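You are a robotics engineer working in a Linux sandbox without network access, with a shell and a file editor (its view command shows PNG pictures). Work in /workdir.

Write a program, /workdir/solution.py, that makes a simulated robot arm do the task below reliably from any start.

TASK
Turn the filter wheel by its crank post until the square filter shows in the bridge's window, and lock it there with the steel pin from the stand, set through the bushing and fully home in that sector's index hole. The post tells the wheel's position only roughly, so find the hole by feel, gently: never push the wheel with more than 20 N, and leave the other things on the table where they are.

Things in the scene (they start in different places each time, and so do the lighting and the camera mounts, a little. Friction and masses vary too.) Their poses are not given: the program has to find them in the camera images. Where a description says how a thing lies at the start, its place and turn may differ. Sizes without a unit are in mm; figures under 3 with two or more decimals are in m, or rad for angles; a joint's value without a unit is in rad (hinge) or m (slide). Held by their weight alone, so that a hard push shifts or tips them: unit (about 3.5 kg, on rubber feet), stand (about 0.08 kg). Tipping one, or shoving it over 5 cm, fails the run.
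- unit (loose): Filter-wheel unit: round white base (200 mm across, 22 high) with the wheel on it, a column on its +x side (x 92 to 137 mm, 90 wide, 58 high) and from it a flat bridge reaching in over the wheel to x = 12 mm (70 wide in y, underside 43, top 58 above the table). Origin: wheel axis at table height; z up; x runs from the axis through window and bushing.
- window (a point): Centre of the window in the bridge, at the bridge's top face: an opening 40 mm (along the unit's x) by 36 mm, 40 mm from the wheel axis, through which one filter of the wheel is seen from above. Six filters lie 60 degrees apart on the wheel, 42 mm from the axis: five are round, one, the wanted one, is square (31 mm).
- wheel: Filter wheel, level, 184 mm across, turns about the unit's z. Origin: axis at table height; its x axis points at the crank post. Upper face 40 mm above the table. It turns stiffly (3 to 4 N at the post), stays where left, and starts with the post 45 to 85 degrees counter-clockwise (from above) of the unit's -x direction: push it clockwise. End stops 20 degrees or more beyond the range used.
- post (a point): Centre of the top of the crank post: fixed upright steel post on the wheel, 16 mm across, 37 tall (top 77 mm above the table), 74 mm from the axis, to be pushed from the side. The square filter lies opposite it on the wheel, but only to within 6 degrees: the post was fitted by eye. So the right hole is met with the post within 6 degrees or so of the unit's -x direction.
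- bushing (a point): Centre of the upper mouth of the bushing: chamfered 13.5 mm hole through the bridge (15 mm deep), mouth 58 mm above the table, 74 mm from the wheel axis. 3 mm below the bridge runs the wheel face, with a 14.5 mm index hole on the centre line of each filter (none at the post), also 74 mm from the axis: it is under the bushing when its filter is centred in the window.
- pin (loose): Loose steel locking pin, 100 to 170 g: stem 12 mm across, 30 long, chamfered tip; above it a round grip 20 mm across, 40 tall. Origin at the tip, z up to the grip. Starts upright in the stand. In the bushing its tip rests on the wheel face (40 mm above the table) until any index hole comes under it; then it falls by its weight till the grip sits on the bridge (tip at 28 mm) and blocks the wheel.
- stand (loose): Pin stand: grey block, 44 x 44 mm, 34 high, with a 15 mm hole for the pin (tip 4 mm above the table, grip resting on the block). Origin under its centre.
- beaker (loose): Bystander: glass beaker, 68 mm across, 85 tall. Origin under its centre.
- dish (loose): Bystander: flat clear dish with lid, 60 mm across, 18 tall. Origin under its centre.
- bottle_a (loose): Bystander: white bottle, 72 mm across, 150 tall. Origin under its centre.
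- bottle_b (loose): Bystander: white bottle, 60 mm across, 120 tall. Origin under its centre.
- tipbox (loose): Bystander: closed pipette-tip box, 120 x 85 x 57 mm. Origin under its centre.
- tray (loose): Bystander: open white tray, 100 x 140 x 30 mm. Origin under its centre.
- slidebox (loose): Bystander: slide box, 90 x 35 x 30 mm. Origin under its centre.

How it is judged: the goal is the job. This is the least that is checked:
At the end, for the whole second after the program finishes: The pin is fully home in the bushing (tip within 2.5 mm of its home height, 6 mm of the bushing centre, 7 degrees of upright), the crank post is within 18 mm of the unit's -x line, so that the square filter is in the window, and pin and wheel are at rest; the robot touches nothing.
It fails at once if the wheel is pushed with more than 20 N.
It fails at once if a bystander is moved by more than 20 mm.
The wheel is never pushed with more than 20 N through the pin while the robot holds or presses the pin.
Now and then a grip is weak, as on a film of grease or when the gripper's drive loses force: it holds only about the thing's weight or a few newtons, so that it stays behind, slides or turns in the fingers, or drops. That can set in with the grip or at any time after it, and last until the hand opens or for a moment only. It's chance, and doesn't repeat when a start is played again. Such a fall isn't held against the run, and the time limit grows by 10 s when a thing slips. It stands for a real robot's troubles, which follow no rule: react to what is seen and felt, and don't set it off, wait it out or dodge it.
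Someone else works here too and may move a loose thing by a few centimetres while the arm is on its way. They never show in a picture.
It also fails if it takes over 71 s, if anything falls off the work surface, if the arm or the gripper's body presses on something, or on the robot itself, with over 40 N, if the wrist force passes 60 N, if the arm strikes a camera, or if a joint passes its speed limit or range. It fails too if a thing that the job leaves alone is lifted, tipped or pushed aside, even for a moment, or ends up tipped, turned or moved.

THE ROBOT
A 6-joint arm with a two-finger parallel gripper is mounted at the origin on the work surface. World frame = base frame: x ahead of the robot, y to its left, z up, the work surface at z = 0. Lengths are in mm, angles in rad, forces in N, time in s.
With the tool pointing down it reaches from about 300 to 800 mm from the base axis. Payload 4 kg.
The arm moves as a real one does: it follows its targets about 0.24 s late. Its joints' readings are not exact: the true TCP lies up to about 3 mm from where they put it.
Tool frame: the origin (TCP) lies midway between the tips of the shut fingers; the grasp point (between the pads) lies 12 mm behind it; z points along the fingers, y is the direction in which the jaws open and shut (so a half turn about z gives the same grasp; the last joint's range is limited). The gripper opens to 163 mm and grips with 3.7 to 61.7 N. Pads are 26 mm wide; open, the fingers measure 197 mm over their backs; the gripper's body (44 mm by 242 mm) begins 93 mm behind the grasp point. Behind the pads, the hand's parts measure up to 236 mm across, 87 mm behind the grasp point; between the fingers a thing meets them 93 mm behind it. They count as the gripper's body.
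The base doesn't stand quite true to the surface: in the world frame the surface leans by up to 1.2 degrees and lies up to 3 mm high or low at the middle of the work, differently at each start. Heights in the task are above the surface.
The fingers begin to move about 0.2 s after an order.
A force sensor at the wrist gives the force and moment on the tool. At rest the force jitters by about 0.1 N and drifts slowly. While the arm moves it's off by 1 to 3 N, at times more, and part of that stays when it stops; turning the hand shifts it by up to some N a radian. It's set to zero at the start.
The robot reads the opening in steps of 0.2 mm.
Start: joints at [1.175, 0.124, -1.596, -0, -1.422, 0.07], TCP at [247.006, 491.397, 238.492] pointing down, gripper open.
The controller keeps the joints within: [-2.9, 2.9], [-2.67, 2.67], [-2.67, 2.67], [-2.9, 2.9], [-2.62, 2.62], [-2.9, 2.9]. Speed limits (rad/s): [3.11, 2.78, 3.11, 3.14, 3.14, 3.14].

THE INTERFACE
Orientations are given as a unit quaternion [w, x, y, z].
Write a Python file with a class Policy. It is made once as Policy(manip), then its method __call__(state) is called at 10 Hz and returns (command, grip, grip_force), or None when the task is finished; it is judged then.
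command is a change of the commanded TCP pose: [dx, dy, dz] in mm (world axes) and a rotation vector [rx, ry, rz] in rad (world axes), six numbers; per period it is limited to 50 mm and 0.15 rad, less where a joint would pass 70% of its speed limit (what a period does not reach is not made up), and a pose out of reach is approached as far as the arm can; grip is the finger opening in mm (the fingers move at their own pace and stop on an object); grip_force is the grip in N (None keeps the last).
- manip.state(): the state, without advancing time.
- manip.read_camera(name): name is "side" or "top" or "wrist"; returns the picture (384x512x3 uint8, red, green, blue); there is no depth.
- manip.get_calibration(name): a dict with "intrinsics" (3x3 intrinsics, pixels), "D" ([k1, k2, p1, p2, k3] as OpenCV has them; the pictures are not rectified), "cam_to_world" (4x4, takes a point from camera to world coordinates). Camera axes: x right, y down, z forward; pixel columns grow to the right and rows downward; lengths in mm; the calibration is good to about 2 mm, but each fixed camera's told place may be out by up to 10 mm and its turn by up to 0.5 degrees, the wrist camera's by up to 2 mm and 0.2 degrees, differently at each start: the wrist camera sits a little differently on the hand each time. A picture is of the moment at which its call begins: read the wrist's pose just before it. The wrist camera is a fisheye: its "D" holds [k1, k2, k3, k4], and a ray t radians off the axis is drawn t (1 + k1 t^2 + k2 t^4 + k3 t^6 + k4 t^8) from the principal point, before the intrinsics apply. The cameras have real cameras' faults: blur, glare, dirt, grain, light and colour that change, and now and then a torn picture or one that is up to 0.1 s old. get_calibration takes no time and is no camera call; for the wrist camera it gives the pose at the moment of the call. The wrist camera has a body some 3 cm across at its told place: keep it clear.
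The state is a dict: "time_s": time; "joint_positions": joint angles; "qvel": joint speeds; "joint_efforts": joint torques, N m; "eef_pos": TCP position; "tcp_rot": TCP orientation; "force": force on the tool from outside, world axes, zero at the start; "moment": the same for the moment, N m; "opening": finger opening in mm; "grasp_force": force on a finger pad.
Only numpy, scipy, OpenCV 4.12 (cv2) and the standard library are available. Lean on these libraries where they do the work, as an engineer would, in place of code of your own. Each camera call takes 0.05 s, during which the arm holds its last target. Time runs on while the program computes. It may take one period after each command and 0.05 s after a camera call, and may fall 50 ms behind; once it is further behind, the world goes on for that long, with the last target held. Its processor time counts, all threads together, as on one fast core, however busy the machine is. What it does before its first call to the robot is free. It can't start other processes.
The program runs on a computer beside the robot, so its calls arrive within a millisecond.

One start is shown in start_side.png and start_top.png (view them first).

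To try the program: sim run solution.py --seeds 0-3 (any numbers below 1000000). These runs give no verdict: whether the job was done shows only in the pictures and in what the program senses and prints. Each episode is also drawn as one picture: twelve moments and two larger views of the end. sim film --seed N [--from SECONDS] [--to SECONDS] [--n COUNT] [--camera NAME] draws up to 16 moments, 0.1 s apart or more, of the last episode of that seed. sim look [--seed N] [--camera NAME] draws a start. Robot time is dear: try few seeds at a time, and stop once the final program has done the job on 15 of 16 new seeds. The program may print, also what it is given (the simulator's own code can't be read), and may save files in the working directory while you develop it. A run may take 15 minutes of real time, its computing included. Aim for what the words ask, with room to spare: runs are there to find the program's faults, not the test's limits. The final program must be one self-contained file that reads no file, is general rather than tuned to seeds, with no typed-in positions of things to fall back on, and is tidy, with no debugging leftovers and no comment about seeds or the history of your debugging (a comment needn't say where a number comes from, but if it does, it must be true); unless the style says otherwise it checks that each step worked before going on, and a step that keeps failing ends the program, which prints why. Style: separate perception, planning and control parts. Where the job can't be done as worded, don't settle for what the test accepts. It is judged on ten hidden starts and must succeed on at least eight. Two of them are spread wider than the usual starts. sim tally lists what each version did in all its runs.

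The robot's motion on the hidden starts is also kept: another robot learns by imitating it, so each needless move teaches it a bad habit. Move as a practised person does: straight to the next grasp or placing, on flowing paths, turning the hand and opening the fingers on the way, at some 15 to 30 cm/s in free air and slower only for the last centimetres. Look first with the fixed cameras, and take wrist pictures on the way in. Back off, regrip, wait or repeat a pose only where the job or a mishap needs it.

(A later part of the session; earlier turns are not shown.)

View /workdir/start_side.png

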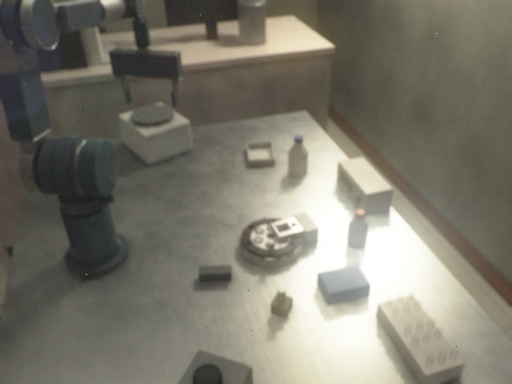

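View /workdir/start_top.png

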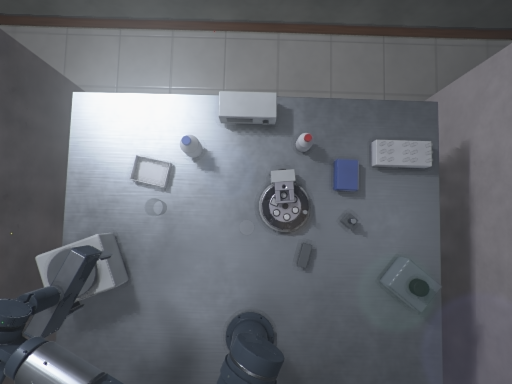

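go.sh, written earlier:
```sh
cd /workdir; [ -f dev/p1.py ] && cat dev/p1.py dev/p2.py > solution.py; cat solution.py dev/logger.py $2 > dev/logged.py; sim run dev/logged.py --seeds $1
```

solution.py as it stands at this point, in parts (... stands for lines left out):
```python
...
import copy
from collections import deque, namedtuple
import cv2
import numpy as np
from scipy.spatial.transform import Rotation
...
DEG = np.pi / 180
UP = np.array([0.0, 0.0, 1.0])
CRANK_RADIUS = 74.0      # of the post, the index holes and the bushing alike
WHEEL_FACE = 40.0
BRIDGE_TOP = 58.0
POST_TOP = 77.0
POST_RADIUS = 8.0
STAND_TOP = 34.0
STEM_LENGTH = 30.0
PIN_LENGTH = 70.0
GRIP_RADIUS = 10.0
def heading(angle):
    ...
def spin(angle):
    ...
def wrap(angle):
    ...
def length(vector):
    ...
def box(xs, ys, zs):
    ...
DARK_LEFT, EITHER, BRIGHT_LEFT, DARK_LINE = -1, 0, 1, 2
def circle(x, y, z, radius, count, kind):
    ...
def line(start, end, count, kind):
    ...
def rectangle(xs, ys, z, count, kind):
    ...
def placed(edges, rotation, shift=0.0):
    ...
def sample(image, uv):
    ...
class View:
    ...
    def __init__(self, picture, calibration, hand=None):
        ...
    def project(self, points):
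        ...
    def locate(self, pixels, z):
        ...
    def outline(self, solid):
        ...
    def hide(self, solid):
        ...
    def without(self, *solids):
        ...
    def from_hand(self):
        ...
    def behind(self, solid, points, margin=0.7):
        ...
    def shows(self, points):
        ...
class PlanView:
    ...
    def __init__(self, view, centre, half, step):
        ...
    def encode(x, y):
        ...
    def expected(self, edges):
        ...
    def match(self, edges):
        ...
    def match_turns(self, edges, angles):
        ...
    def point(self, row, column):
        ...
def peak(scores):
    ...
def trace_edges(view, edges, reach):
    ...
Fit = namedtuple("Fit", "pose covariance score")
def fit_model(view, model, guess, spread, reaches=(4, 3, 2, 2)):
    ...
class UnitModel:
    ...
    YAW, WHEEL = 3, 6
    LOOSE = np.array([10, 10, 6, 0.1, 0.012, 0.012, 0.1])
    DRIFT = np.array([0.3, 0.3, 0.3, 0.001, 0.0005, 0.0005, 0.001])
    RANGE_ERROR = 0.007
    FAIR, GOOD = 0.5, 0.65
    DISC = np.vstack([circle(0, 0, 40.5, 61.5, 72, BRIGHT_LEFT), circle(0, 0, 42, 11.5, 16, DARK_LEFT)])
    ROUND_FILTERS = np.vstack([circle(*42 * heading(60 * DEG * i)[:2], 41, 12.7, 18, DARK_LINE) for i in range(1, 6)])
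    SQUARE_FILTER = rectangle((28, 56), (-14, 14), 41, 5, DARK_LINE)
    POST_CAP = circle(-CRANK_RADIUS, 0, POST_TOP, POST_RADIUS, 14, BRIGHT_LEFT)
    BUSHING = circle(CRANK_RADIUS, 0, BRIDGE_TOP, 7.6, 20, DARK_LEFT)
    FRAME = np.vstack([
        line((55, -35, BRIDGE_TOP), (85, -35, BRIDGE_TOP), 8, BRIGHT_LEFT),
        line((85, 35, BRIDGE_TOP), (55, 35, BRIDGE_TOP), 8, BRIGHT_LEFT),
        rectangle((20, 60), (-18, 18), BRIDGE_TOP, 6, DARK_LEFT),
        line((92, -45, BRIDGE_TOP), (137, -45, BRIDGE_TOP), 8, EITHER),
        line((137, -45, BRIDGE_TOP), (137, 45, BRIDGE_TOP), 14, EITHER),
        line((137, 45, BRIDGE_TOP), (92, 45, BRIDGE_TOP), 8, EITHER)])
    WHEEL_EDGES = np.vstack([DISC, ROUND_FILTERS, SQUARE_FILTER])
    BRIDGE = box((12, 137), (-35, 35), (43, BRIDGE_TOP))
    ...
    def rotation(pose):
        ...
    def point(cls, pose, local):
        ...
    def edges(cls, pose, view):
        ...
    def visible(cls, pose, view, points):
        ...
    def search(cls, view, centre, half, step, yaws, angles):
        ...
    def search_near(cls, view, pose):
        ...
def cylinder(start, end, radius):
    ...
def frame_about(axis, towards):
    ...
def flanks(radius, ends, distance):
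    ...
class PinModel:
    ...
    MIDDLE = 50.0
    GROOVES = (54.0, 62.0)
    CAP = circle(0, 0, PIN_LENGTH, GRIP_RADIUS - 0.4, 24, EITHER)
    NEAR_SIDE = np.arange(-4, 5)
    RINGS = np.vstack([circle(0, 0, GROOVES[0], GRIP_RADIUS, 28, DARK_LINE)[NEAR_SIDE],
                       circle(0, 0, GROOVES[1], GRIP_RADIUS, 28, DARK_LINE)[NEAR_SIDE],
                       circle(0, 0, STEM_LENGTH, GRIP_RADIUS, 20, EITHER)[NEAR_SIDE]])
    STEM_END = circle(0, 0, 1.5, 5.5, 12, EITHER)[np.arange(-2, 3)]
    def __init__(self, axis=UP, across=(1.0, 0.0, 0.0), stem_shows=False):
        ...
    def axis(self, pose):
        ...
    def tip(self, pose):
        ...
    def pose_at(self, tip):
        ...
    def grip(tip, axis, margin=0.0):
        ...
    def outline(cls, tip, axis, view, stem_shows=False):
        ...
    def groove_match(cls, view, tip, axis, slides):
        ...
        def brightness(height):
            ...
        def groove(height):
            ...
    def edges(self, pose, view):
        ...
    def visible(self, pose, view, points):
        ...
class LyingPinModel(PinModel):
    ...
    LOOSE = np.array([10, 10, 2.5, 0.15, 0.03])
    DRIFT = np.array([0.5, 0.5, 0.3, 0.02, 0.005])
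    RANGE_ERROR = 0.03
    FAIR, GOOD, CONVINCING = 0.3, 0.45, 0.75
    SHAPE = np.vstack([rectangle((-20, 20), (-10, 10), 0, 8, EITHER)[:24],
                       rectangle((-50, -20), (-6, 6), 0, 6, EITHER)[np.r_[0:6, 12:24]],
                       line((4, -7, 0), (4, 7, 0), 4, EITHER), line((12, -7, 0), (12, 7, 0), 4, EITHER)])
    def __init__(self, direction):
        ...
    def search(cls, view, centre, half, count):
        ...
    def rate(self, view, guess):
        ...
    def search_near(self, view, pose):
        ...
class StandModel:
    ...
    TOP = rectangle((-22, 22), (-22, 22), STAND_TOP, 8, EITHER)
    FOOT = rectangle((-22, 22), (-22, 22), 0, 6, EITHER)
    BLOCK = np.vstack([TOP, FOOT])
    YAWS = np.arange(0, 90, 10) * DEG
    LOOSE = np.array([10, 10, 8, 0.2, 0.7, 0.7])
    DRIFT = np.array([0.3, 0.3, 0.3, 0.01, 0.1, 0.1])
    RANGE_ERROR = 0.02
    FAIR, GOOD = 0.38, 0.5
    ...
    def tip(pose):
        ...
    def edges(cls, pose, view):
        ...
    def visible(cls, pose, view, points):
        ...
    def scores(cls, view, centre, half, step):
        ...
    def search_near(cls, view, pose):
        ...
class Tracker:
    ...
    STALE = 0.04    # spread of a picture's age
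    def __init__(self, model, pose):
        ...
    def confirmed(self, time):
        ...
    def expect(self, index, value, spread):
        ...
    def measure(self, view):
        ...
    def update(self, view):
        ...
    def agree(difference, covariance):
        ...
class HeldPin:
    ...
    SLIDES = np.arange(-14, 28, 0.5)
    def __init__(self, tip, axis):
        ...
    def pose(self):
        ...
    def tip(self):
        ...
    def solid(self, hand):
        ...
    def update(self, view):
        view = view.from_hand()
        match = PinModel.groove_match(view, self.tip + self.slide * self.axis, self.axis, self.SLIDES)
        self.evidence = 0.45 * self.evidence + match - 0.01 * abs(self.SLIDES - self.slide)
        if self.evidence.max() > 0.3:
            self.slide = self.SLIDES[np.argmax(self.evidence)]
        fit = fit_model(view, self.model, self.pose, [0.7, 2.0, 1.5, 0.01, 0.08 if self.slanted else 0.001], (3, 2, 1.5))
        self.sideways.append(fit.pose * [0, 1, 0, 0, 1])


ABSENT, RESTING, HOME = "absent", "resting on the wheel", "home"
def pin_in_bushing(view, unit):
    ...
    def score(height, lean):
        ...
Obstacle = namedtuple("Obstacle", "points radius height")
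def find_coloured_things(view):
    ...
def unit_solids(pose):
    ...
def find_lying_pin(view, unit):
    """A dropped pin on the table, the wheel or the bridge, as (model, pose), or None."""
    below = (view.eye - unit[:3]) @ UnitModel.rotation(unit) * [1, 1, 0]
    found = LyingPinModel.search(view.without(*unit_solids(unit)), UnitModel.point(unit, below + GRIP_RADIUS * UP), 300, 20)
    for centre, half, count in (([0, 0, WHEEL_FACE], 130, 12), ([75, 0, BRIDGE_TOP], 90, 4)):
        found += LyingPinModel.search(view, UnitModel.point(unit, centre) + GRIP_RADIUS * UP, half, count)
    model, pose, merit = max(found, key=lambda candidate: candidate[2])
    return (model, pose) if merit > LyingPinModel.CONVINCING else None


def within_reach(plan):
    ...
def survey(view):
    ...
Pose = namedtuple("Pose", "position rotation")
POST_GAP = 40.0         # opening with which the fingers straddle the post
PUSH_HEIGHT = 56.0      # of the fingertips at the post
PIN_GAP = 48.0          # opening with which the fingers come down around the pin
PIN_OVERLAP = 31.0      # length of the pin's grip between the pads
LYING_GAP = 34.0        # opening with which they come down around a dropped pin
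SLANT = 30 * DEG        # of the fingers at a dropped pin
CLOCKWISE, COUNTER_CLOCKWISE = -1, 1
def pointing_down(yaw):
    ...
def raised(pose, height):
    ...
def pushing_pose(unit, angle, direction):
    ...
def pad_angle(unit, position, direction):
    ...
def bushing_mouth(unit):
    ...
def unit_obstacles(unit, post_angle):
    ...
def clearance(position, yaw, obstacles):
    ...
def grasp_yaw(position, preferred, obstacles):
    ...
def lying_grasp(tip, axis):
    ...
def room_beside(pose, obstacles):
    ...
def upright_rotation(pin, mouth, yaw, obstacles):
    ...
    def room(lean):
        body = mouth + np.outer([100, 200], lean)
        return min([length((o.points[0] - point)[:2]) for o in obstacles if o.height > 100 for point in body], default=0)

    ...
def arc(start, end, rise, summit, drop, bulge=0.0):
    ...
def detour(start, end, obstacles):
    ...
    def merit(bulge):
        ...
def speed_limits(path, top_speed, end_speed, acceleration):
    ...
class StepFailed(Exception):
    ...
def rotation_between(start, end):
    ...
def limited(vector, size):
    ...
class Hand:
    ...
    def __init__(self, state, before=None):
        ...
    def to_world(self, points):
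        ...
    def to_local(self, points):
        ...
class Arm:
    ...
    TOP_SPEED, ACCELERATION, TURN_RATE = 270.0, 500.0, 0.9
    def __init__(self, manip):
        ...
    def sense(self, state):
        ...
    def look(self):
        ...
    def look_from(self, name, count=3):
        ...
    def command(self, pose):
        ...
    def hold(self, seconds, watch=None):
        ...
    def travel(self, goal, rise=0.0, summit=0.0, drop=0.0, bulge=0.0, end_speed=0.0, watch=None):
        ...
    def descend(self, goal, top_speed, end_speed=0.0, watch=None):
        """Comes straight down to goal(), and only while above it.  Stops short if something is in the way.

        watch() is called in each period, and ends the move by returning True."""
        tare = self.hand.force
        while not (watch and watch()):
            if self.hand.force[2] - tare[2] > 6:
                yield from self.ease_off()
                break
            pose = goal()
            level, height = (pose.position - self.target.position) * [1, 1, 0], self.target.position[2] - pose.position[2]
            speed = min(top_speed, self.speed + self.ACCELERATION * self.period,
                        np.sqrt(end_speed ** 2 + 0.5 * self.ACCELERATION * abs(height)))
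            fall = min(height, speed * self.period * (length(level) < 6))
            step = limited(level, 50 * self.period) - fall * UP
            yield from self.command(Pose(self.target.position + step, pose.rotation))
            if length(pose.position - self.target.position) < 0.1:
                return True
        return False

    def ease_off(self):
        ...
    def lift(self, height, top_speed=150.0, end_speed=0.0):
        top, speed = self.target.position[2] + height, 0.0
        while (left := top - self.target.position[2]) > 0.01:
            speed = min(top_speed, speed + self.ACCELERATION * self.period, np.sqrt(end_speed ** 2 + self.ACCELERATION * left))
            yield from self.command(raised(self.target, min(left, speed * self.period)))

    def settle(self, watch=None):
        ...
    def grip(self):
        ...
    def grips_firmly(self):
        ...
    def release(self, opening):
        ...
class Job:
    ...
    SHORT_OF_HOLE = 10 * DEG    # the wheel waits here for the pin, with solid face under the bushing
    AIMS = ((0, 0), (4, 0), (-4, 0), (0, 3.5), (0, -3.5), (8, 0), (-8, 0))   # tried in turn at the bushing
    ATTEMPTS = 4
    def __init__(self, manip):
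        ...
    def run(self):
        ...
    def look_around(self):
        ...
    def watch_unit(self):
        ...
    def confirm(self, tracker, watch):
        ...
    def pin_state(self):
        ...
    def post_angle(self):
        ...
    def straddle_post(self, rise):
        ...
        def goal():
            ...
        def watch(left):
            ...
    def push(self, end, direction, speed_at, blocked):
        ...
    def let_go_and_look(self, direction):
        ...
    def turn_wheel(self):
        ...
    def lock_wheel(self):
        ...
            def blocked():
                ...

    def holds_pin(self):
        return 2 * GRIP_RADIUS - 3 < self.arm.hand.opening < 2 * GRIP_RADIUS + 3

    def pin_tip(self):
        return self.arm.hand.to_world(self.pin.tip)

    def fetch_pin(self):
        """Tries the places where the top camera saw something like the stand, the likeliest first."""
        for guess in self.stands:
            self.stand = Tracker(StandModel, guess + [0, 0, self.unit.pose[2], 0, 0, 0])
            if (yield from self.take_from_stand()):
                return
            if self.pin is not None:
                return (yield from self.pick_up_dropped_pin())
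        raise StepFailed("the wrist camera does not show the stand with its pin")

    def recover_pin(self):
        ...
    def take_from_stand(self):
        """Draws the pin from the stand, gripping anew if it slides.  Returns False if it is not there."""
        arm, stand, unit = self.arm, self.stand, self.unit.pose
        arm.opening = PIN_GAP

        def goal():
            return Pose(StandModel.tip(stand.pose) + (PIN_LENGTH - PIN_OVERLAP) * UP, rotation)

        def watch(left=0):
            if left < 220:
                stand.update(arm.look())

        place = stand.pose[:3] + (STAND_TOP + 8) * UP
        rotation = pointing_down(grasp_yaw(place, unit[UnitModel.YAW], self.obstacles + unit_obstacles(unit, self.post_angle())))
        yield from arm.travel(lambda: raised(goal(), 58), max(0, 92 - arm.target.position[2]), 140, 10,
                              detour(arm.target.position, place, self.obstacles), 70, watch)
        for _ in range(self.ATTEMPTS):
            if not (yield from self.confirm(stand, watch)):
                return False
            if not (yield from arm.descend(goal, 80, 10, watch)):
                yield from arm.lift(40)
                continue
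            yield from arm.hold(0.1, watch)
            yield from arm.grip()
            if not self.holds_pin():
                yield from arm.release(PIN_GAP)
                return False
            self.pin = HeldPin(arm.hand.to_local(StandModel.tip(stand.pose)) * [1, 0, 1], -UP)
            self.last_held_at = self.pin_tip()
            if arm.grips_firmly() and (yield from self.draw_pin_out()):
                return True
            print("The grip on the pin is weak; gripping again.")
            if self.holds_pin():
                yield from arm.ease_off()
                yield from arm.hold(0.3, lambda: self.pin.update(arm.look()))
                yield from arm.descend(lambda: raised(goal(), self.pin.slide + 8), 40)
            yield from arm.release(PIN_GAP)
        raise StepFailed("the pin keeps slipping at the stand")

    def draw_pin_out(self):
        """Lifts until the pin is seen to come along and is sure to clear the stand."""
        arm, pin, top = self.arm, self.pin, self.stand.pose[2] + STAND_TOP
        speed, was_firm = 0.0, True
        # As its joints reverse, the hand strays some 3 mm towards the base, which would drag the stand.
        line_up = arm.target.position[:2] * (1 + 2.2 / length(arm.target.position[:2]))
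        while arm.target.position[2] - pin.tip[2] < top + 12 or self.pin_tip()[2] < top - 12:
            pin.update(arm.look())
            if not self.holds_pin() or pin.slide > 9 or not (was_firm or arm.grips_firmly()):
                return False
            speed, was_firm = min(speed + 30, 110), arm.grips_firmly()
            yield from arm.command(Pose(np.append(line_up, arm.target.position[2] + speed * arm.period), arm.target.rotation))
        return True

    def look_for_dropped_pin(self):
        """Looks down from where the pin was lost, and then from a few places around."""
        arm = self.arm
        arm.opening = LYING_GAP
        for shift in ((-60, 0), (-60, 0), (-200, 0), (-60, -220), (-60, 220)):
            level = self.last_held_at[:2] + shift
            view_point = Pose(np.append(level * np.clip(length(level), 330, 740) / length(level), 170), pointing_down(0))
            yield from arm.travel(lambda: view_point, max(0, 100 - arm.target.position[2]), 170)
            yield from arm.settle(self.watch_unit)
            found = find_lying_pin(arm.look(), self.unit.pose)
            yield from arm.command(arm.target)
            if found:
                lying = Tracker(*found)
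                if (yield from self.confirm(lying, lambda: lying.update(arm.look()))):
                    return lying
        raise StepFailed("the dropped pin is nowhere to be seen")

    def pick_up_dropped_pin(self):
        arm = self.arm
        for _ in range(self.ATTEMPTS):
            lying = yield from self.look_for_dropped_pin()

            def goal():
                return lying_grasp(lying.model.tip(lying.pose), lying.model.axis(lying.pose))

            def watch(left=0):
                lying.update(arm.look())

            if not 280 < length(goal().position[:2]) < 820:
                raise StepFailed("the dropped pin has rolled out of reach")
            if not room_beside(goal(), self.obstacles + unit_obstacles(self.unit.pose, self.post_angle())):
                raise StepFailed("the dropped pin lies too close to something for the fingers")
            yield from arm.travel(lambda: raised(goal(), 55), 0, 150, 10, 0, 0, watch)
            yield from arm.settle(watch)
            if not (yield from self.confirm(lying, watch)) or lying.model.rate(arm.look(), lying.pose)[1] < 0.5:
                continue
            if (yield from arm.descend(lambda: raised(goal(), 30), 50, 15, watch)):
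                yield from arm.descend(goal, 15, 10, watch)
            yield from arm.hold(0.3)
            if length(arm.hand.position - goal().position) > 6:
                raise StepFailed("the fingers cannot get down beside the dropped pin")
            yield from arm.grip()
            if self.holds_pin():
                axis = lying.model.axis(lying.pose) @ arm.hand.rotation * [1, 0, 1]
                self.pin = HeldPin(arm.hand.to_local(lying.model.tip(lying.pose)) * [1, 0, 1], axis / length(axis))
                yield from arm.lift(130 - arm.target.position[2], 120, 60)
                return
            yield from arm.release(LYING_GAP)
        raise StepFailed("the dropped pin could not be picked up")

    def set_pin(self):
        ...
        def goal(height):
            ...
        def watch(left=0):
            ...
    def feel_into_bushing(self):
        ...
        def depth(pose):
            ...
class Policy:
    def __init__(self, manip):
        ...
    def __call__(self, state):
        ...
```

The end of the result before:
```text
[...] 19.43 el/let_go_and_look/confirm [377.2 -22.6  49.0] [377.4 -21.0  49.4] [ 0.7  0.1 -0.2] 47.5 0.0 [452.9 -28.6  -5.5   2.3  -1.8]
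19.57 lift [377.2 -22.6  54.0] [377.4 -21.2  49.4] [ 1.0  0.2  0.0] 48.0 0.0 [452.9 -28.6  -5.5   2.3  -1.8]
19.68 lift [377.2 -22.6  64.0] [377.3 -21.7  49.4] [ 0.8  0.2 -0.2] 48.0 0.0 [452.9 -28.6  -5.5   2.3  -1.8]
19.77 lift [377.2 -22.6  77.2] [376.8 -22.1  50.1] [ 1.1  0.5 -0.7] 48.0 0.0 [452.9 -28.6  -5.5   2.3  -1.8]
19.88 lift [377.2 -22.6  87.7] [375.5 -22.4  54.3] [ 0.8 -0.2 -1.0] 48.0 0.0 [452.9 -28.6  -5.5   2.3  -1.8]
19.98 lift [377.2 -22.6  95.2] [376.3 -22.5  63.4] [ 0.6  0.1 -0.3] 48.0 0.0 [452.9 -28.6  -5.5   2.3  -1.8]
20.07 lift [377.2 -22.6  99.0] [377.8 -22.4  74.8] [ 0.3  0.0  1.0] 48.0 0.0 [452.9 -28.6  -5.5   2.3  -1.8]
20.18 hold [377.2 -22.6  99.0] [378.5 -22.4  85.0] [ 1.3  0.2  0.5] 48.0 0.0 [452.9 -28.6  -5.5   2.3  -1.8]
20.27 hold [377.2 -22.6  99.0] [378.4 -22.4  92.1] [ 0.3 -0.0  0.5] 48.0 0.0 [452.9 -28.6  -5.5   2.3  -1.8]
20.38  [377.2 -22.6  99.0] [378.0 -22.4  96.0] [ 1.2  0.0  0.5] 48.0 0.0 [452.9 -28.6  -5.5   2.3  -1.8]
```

```bash
cd /workdir && ls *.pkl data/p*.pkl dev/*.pkl 2>/dev/null; python3 - <<'E'
import pickle,glob,numpy as np,cv2
f=[g for g in glob.glob('**/p0.pkl',recursive=True)][0]
d=pickle.load(open(f,'rb'))
def show(x,i=0):
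    if isinstance(x,dict): return {k:show(v) for k,v in x.items()}
    if isinstance(x,(list,tuple)): return [show(x[0]),len(x)] if x else []
    return getattr(x,'shape',type(x))
print(str(show(d))[:1500])
E
```

```bash
cd /workdir && sh dev/go.sh 21 dev/fC.py; sh dev/go.sh 33 dev/fE.py
```

```text
data/p0.pkl
{'st': {'time_s': <class 'float'>, 'joint_positions': (6,), 'qvel': (6,), 'joint_efforts': (6,), 'eef_pos': (3,), 'tcp_rot': (4,), 'force': (3,), 'moment': (3,), 'grasp_force': <class 'float'>, 'opening': <class 'float'>}, 'top': [{'intrinsics': (3, 3), 'D': (5,), 'cam_to_world': (4, 4)}, 2], 'side': [{'intrinsics': (3, 3), 'D': (5,), 'cam_to_world': (4, 4)}, 2], 'wrist': [{'intrinsics': (3, 3), 'D': (4,), 'cam_to_world': (4, 4)}, 2]}
```

```text
seed 21: ran (41.43 s, 0.92 s of it while the program computed)
  peaks (forces smoothed over 0.04 s; joint_speed as a share of its limit): {'wrist_N': 6.46, 'joint_speed': 0.45}
  printed:
    FAULT 11.1167 [553. 254.  78.] 14.656812336746102 368.2691813201844
    The pin has slipped from the fingers.
    The square filter is in the window and the pin is home.
    log 33
seed 21 drawn, picture: /workdir/pics/film_39_21.png
1 run
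seed 33: ran (25.32 s, 0.17 s of it while the program computed)
  peaks (forces smoothed over 0.04 s; joint_speed as a share of its limit): {'wrist_N': 6.8, 'joint_speed': 0.34}; upsets: ['unit was moved 18 mm at 2.6 s']
  printed:
    FAULT 9.475 [377. 291.  -1.] 0.721898189355441 433.8949525547832
    The grip on the pin is weak; gripping again.
    The square filter is in the window and the pin is home.
    log 34
seed 33 drawn, picture: /workdir/pics/film_40_33.png
1 run
```

```bash
cd /workdir && python3 - <<'E'
import pickle,numpy as np,cv2
from solution import *
d=pickle.load(open('data/p0.pkl','rb'))
V={n:View(d[n][1],d[n][0]) for n in('top','side')}
out=[]
for n,(x0,y0,w) in (('top',(20,220,130)),('side',(95,85,130))):
    im=d[n][1].copy()[...,::-1]
    c=cv2.resize(im[y0:y0+w,x0:x0+w],None,fx=5,fy=5,interpolation=cv2.INTER_CUBIC)
    for z,col in((0,(0,255,0)),(100,(0,255,255)),(140,(0,0,255))):
        for x in (300,350,400,450):
            for y in (500,550,600):
                p=(V[n].project(np.array([x,y,z],float))+.5-[x0,y0])*5
                cv2.circle(c,tuple(int(a) for a in p),2,col,-1)
    out.append(c)
cv2.imwrite('pics/bal.png',np.hstack(out))
def tri(a,b):
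    A=[];B=[]
    for n,p in(('top',a),('side',b)):
        v=V[n];r=v.locate(np.array([p],float),0)[0]-v.eye;r/=length(r);M=np.eye(3)-np.outer(r,r);A.append(M);B.append(M@v.eye)
    x,res,*_=np.linalg.lstsq(np.vstack(A),np.hstack(B),rcond=None);return x.round(),np.sqrt(res).round(1)
for a in[(92,235),(110,286)]:
  for b in[(144,121),(188,115)]:print(a,b,tri(a,b))
E
```

View /workdir/pics/bal.png

```text
(92, 235) (144, 121) (array([299., 580., 101.]), array([125.2]))
(92, 235) (188, 115) (array([385., 559., 124.]), array([6.9]))
(110, 286) (144, 121) (array([214., 475., 160.]), array([7.3]))
(110, 286) (188, 115) (array([300., 416., 221.]), array([95.5]))
```

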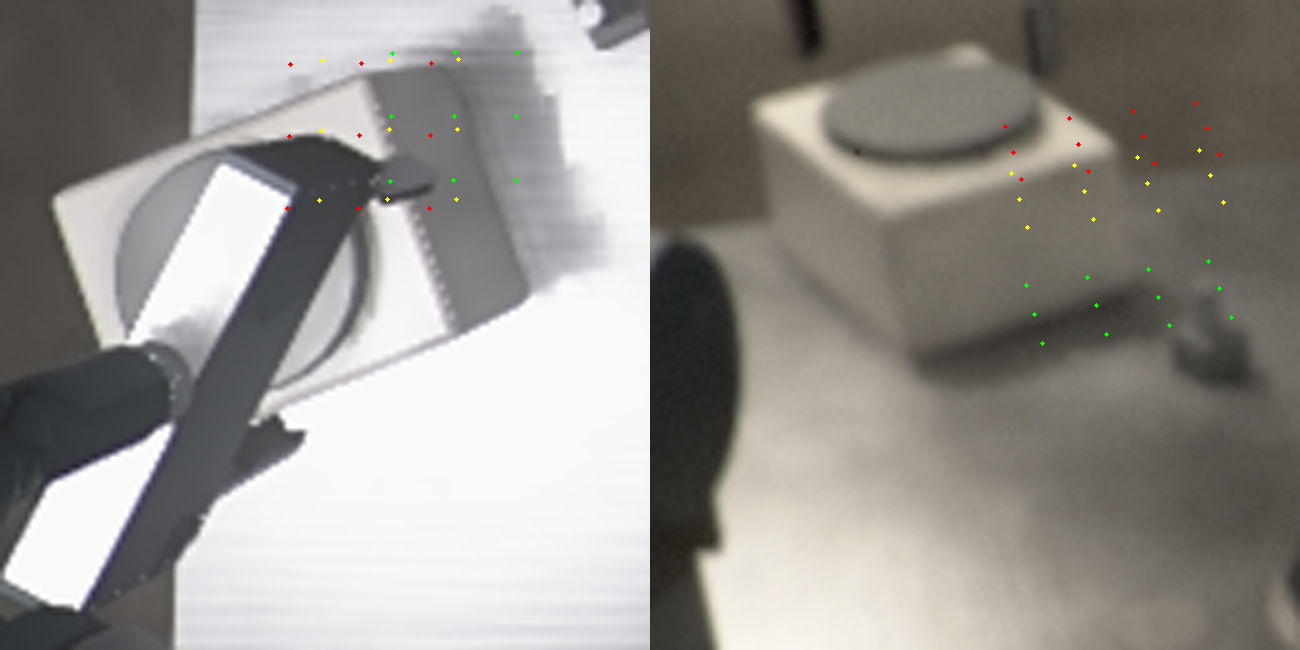

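```bash
cd /workdir && python3 - <<'E'
exec(open('dev/ed.py').read())
rep('''        fit = fit_model(view, self.model, self.pose, [0.7, 2.0, 1.5, 0.01, 0.08 if self.slanted else 0.001], (3, 2, 1.5))
''','''        spread = [0.7, 2.0, 1.5, 0.01, 0.08 if self.slanted else 0.001]
        fit = fit_model(view, self.model, self.pose, spread, (3, 2, 1.5))
''')
rep('''    found = LyingPinModel.search(view.without(*unit_solids(unit)), UnitModel.point(unit, below + GRIP_RADIUS * UP), 300, 20)
''','''    table = view.without(*unit_solids(unit))
    found = LyingPinModel.search(table, UnitModel.point(unit, below + GRIP_RADIUS * UP), 300, 20)
''')
rep('''        return min([length((o.points[0] - point)[:2]) for o in obstacles if o.height > 100 for point in body], default=0)
''','''        gaps = [length((o.points[0] - point)[:2]) for o in obstacles if o.height > 100 for point in body]
        return min(gaps, default=0)
''')
rep('''            level, height = (pose.position - self.target.position) * [1, 1, 0], self.target.position[2] - pose.position[2]
''','''            level = (pose.position - self.target.position) * [1, 1, 0]
            height = self.target.position[2] - pose.position[2]
''')
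rep('''            speed = min(top_speed, speed + self.ACCELERATION * self.period, np.sqrt(end_speed ** 2 + self.ACCELERATION * left))
''','''            speed = min(top_speed, speed + self.ACCELERATION * self.period,
                        np.sqrt(end_speed ** 2 + self.ACCELERATION * left))
''')
rep('''        rotation = pointing_down(grasp_yaw(place, unit[UnitModel.YAW], self.obstacles + unit_obstacles(unit, self.post_angle())))
''','''        rotation = pointing_down(grasp_yaw(place, unit[UnitModel.YAW], self.surroundings()))
''')
rep('''self.obstacles + unit_obstacles(self.unit.pose, self.post_angle())):''','''self.surroundings()):''')
rep('''    def fetch_pin(self):''','''    def surroundings(self):
        return self.obstacles + unit_obstacles(self.unit.pose, self.post_angle())

    def fetch_pin(self):''')
rep('''            yield from arm.command(Pose(np.append(line_up, arm.target.position[2] + speed * arm.period), arm.target.rotation))
''','''            height = arm.target.position[2] + speed * arm.period
            yield from arm.command(Pose(np.append(line_up, height), arm.target.rotation))
''')
rep('''            view_point = Pose(np.append(level * np.clip(length(level), 330, 740) / length(level), 170), pointing_down(0))
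''','''            level *= np.clip(length(level), 330, 740) / length(level)
            view_point = Pose(np.append(level, 170), pointing_down(0))
''')
rep('''        """Looks down from where the pin was lost, and then from a few places around."""''','''        """Looks down from where the pin was lost (twice, as it may still roll), then from a few places around."""''')
save()
E
awk 'length>120{print FILENAME": "FNR": "length}' solution.py
python3 - <<'E'
import ast,re,collections
s=open('/workdir/solution.py').read()
t=ast.parse(s)
names=set()
for n in ast.walk(t):
    if isinstance(n,(ast.FunctionDef,ast.ClassDef)):names.add(n.name)
    if isinstance(n,ast.Name) and isinstance(n.ctx,ast.Store):names.add(n.id)
    if isinstance(n,ast.Attribute) and isinstance(n.ctx,ast.Store):names.add(n.attr)
    if isinstance(n,ast.arg):names.add(n.arg)
c=collections.Counter(re.findall(r'\w+',s))
print([n for n in names if c[n]<2])
E
grep -n "print(" solution.py; cp solution.py dev/final_a.py; sim run solution.py --seeds 100-103
```

```text
['Policy', '__call__']
1006:        print("The square filter is in the window and the pin is home.")
1150:        print("The pin has slipped from the fingers.")
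1186:            print("The grip on the pin is weak; gripping again.")
1342:            print(f"Giving up: {failure}.")
seed 100: ran (21.95 s, 0.2 s of it while the program computed)
  peaks (forces smoothed over 0.04 s; joint_speed as a share of its limit): {'wrist_N': 7.03, 'joint_speed': 0.35}
  printed:
    The square filter is in the window and the pin is home.
seed 101: ran (21.43 s, 0.23 s of it while the program computed)
  peaks (forces smoothed over 0.04 s; joint_speed as a share of its limit): {'wrist_N': 6.71, 'joint_speed': 0.34}
  printed:
    The square filter is in the window and the pin is home.
seed 102: ran (22.64 s, 0.19 s of it while the program computed)
  peaks (forces smoothed over 0.04 s; joint_speed as a share of its limit): {'wrist_N': 6.45, 'joint_speed': 0.35}; upsets: ['unit was moved 26 mm at 1.9 s']
  printed:
    The square filter is in the window and the pin is home.
seed 103: ran (23.2 s, 0.2 s of it while the program computed)
  peaks (forces smoothed over 0.04 s; joint_speed as a share of its limit): {'wrist_N': 7.1, 'joint_speed': 0.34}; upsets: ['unit was moved 18 mm at 2.0 s']
  printed:
    The square filter is in the window and the pin is home.
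seed 100 drawn, picture: /workdir/pics/film_44_100.png
seed 101 drawn, picture: /workdir/pics/film_44_101.png
seed 102 drawn, picture: /workdir/pics/film_44_102.png
seed 103 drawn, picture: /workdir/pics/film_44_103.png
4 run
```

```bash
cd /workdir && sim run solution.py --seeds 104-109
```

```text
seed 104: ran (20.74 s, 0.24 s of it while the program computed)
  peaks (forces smoothed over 0.04 s; joint_speed as a share of its limit): {'wrist_N': 6.43, 'joint_speed': 0.34}
  printed:
    The square filter is in the window and the pin is home.
seed 105: ran (23.04 s, 0.24 s of it while the program computed)
  peaks (forces smoothed over 0.04 s; joint_speed as a share of its limit): {'wrist_N': 8.93, 'joint_speed': 0.33}; upsets: ['unit was moved 29 mm at 2.8 s']
  printed:
    The square filter is in the window and the pin is home.
seed 106: ran (22.18 s, 0.23 s of it while the program computed)
  peaks (forces smoothed over 0.04 s; joint_speed as a share of its limit): {'wrist_N': 6.05, 'joint_speed': 0.34}
  printed:
    The square filter is in the window and the pin is home.
seed 107: ran (20.88 s, 0.23 s of it while the program computed)
  peaks (forces smoothed over 0.04 s; joint_speed as a share of its limit): {'wrist_N': 6.41, 'joint_speed': 0.35}
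  printed:
    The square filter is in the window and the pin is home.
seed 108: ran (21.38 s, 0.18 s of it while the program computed)
  peaks (forces smoothed over 0.04 s; joint_speed as a share of its limit): {'wrist_N': 6.46, 'joint_speed': 0.35}; upsets: ['unit was moved 27 mm at 1.8 s']
  printed:
    The square filter is in the window and the pin is home.
seed 109: ran (22.34 s, 0.19 s of it while the program computed)
  peaks (forces smoothed over 0.04 s; joint_speed as a share of its limit): {'wrist_N': 6.82, 'joint_speed': 0.35}
  printed:
    The square filter is in the window and the pin is home.
seed 104 drawn, picture: /workdir/pics/film_50_104.png
seed 105 drawn, picture: /workdir/pics/film_50_105.png
seed 106 drawn, picture: /workdir/pics/film_50_106.png
seed 107 drawn, picture: /workdir/pics/film_50_107.png
seed 108 drawn, picture: /workdir/pics/film_50_108.png
seed 109 drawn, picture: /workdir/pics/film_50_109.png
6 run
```

```bash
cd /workdir && sim run solution.py --seeds 110-115; sim tally | tail -5; python3 - <<'E'
import cv2,glob,numpy as np
T=[]
for s in range(100,116):
    im=cv2.imread(glob.glob(f'pics/film_*_{s}.png')[0])
    c=cv2.resize(im[780:940,225:385],None,fx=2.2,fy=2.2,interpolation=cv2.INTER_CUBIC)
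    cv2.putText(c,str(s),(4,20),0,.7,(0,0,255),2);T.append(c)
cv2.imwrite('pics/ends.png',np.vstack([np.hstack(T[i:i+4]) for i in range(0,16,4)]))
E
```

View /workdir/pics/ends.png

```text
seed 110: ran (20.61 s, 0.21 s of it while the program computed)
  peaks (forces smoothed over 0.04 s; joint_speed as a share of its limit): {'wrist_N': 6.95, 'joint_speed': 0.34}
  printed:
    The square filter is in the window and the pin is home.
seed 111: ran (21.91 s, 0.21 s of it while the program computed)
  peaks (forces smoothed over 0.04 s; joint_speed as a share of its limit): {'wrist_N': 9.5, 'joint_speed': 0.34}
  printed:
    The square filter is in the window and the pin is home.
seed 112: ran (21.72 s, 0.22 s of it while the program computed)
  peaks (forces smoothed over 0.04 s; joint_speed as a share of its limit): {'wrist_N': 7.96, 'joint_speed': 0.34}
  printed:
    The square filter is in the window and the pin is home.
seed 113: ran (22.81 s, 0.21 s of it while the program computed)
  peaks (forces smoothed over 0.04 s; joint_speed as a share of its limit): {'wrist_N': 7.4, 'joint_speed': 0.33}
  printed:
    The square filter is in the window and the pin is home.
seed 114: ran (21.71 s, 0.21 s of it while the program computed)
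  peaks (forces smoothed over 0.04 s; joint_speed as a share of its limit): {'wrist_N': 8.31, 'joint_speed': 0.33}
  printed:
    The square filter is in the window and the pin is home.
seed 115: ran (22.77 s, 0.22 s of it while the program computed)
  peaks (forces smoothed over 0.04 s; joint_speed as a share of its limit): {'wrist_N': 7.65, 'joint_speed': 0.33}
  printed:
    The square filter is in the window and the pin is home.
seed 110 drawn, picture: /workdir/pics/film_56_110.png
seed 111 drawn, picture: /workdir/pics/film_56_111.png
seed 112 drawn, picture: /workdir/pics/film_56_112.png
seed 113 drawn, picture: /workdir/pics/film_56_113.png
seed 114 drawn, picture: /workdir/pics/film_56_114.png
seed 115 drawn, picture: /workdir/pics/film_56_115.png
6 run
version 13, dev/logged.py: 3 runs, on seeds 25-27; peak wrist force 8 N, highest fall 68 mm, largest shift of a thing to be left alone 2 mm
version 14, dev/logged.py: 3 runs, on seeds 30-32; peak wrist force 9 N, highest fall 3 mm, largest shift of a thing to be left alone 1 mm
version 15, dev/logged.py: 1 runs, on seeds 21; peak wrist force 6 N, highest fall 78 mm, largest shift of a thing to be left alone 0 mm
version 16, dev/logged.py: 1 runs, on seeds 33; peak wrist force 7 N, highest fall 4 mm, largest shift of a thing to be left alone 1 mm
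version 17, solution.py as it stands: 16 runs, on seeds 100-115; peak wrist force 10 N, highest fall 5 mm, largest shift of a thing to be left alone 1 mm
```

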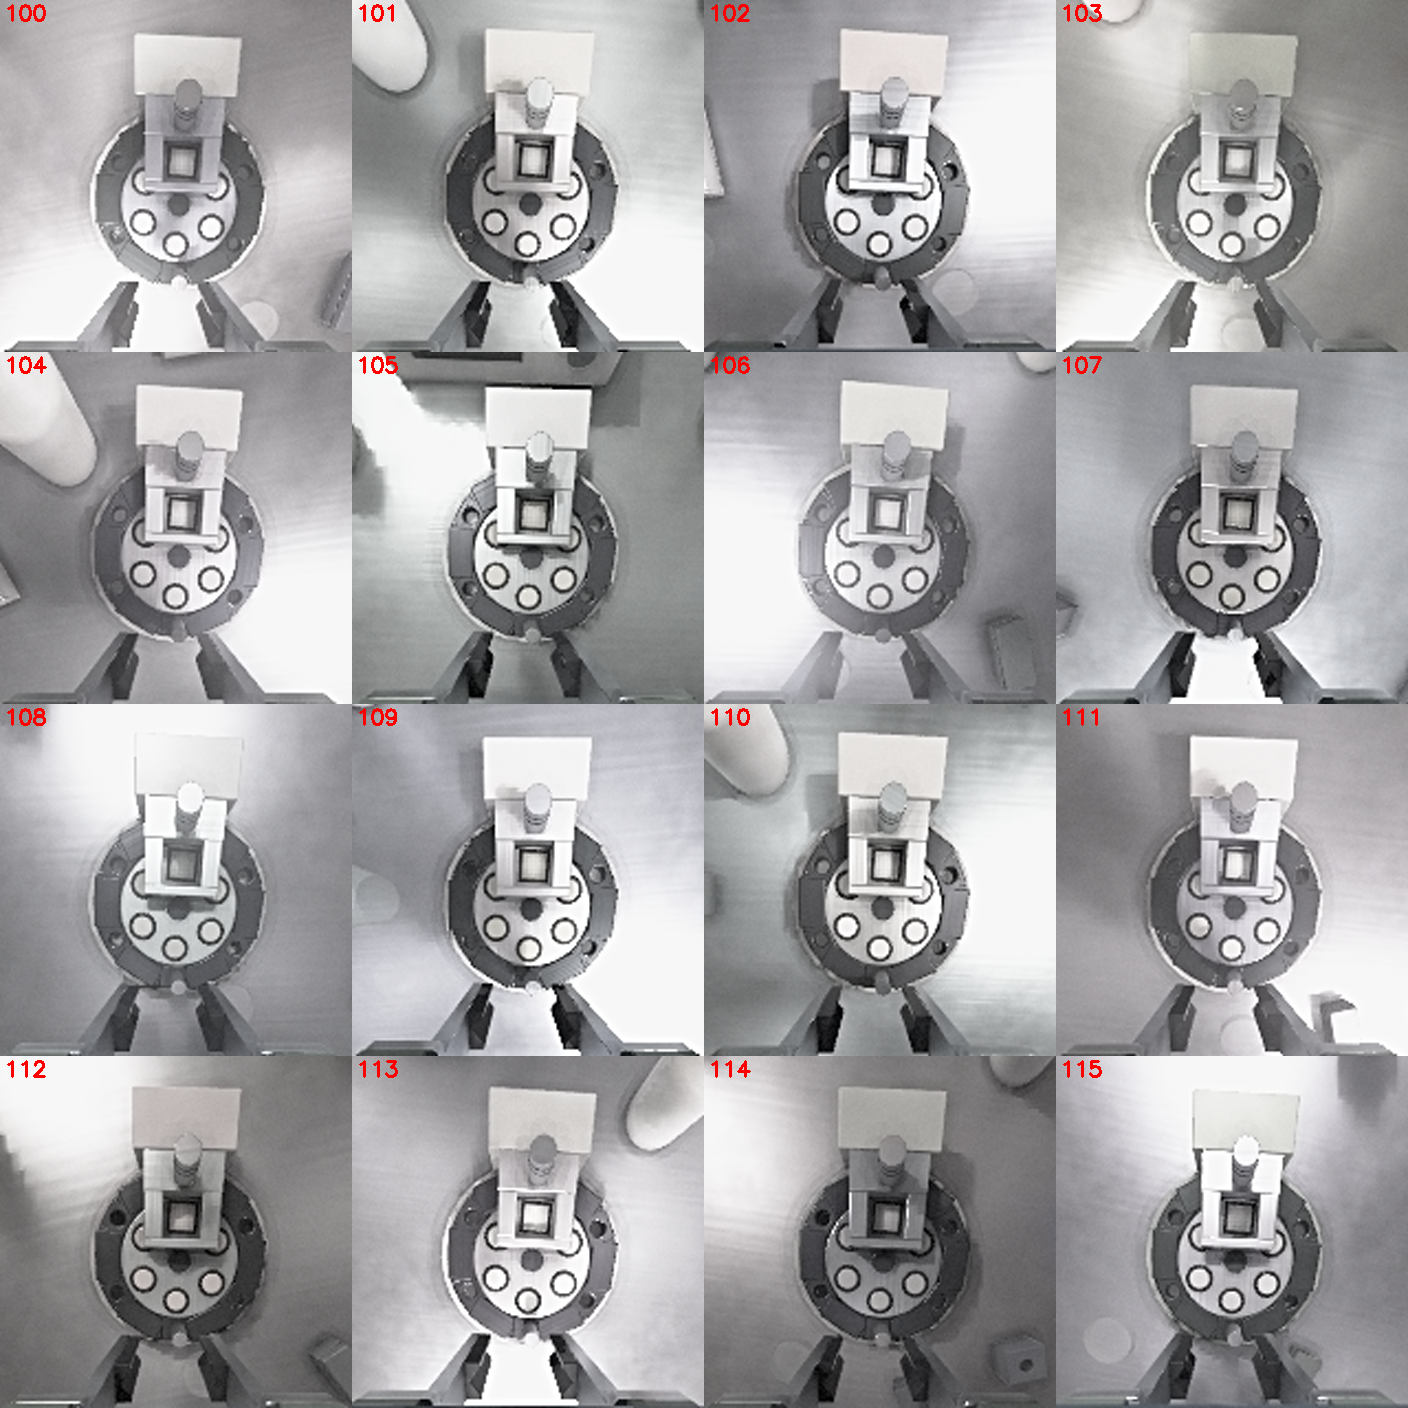

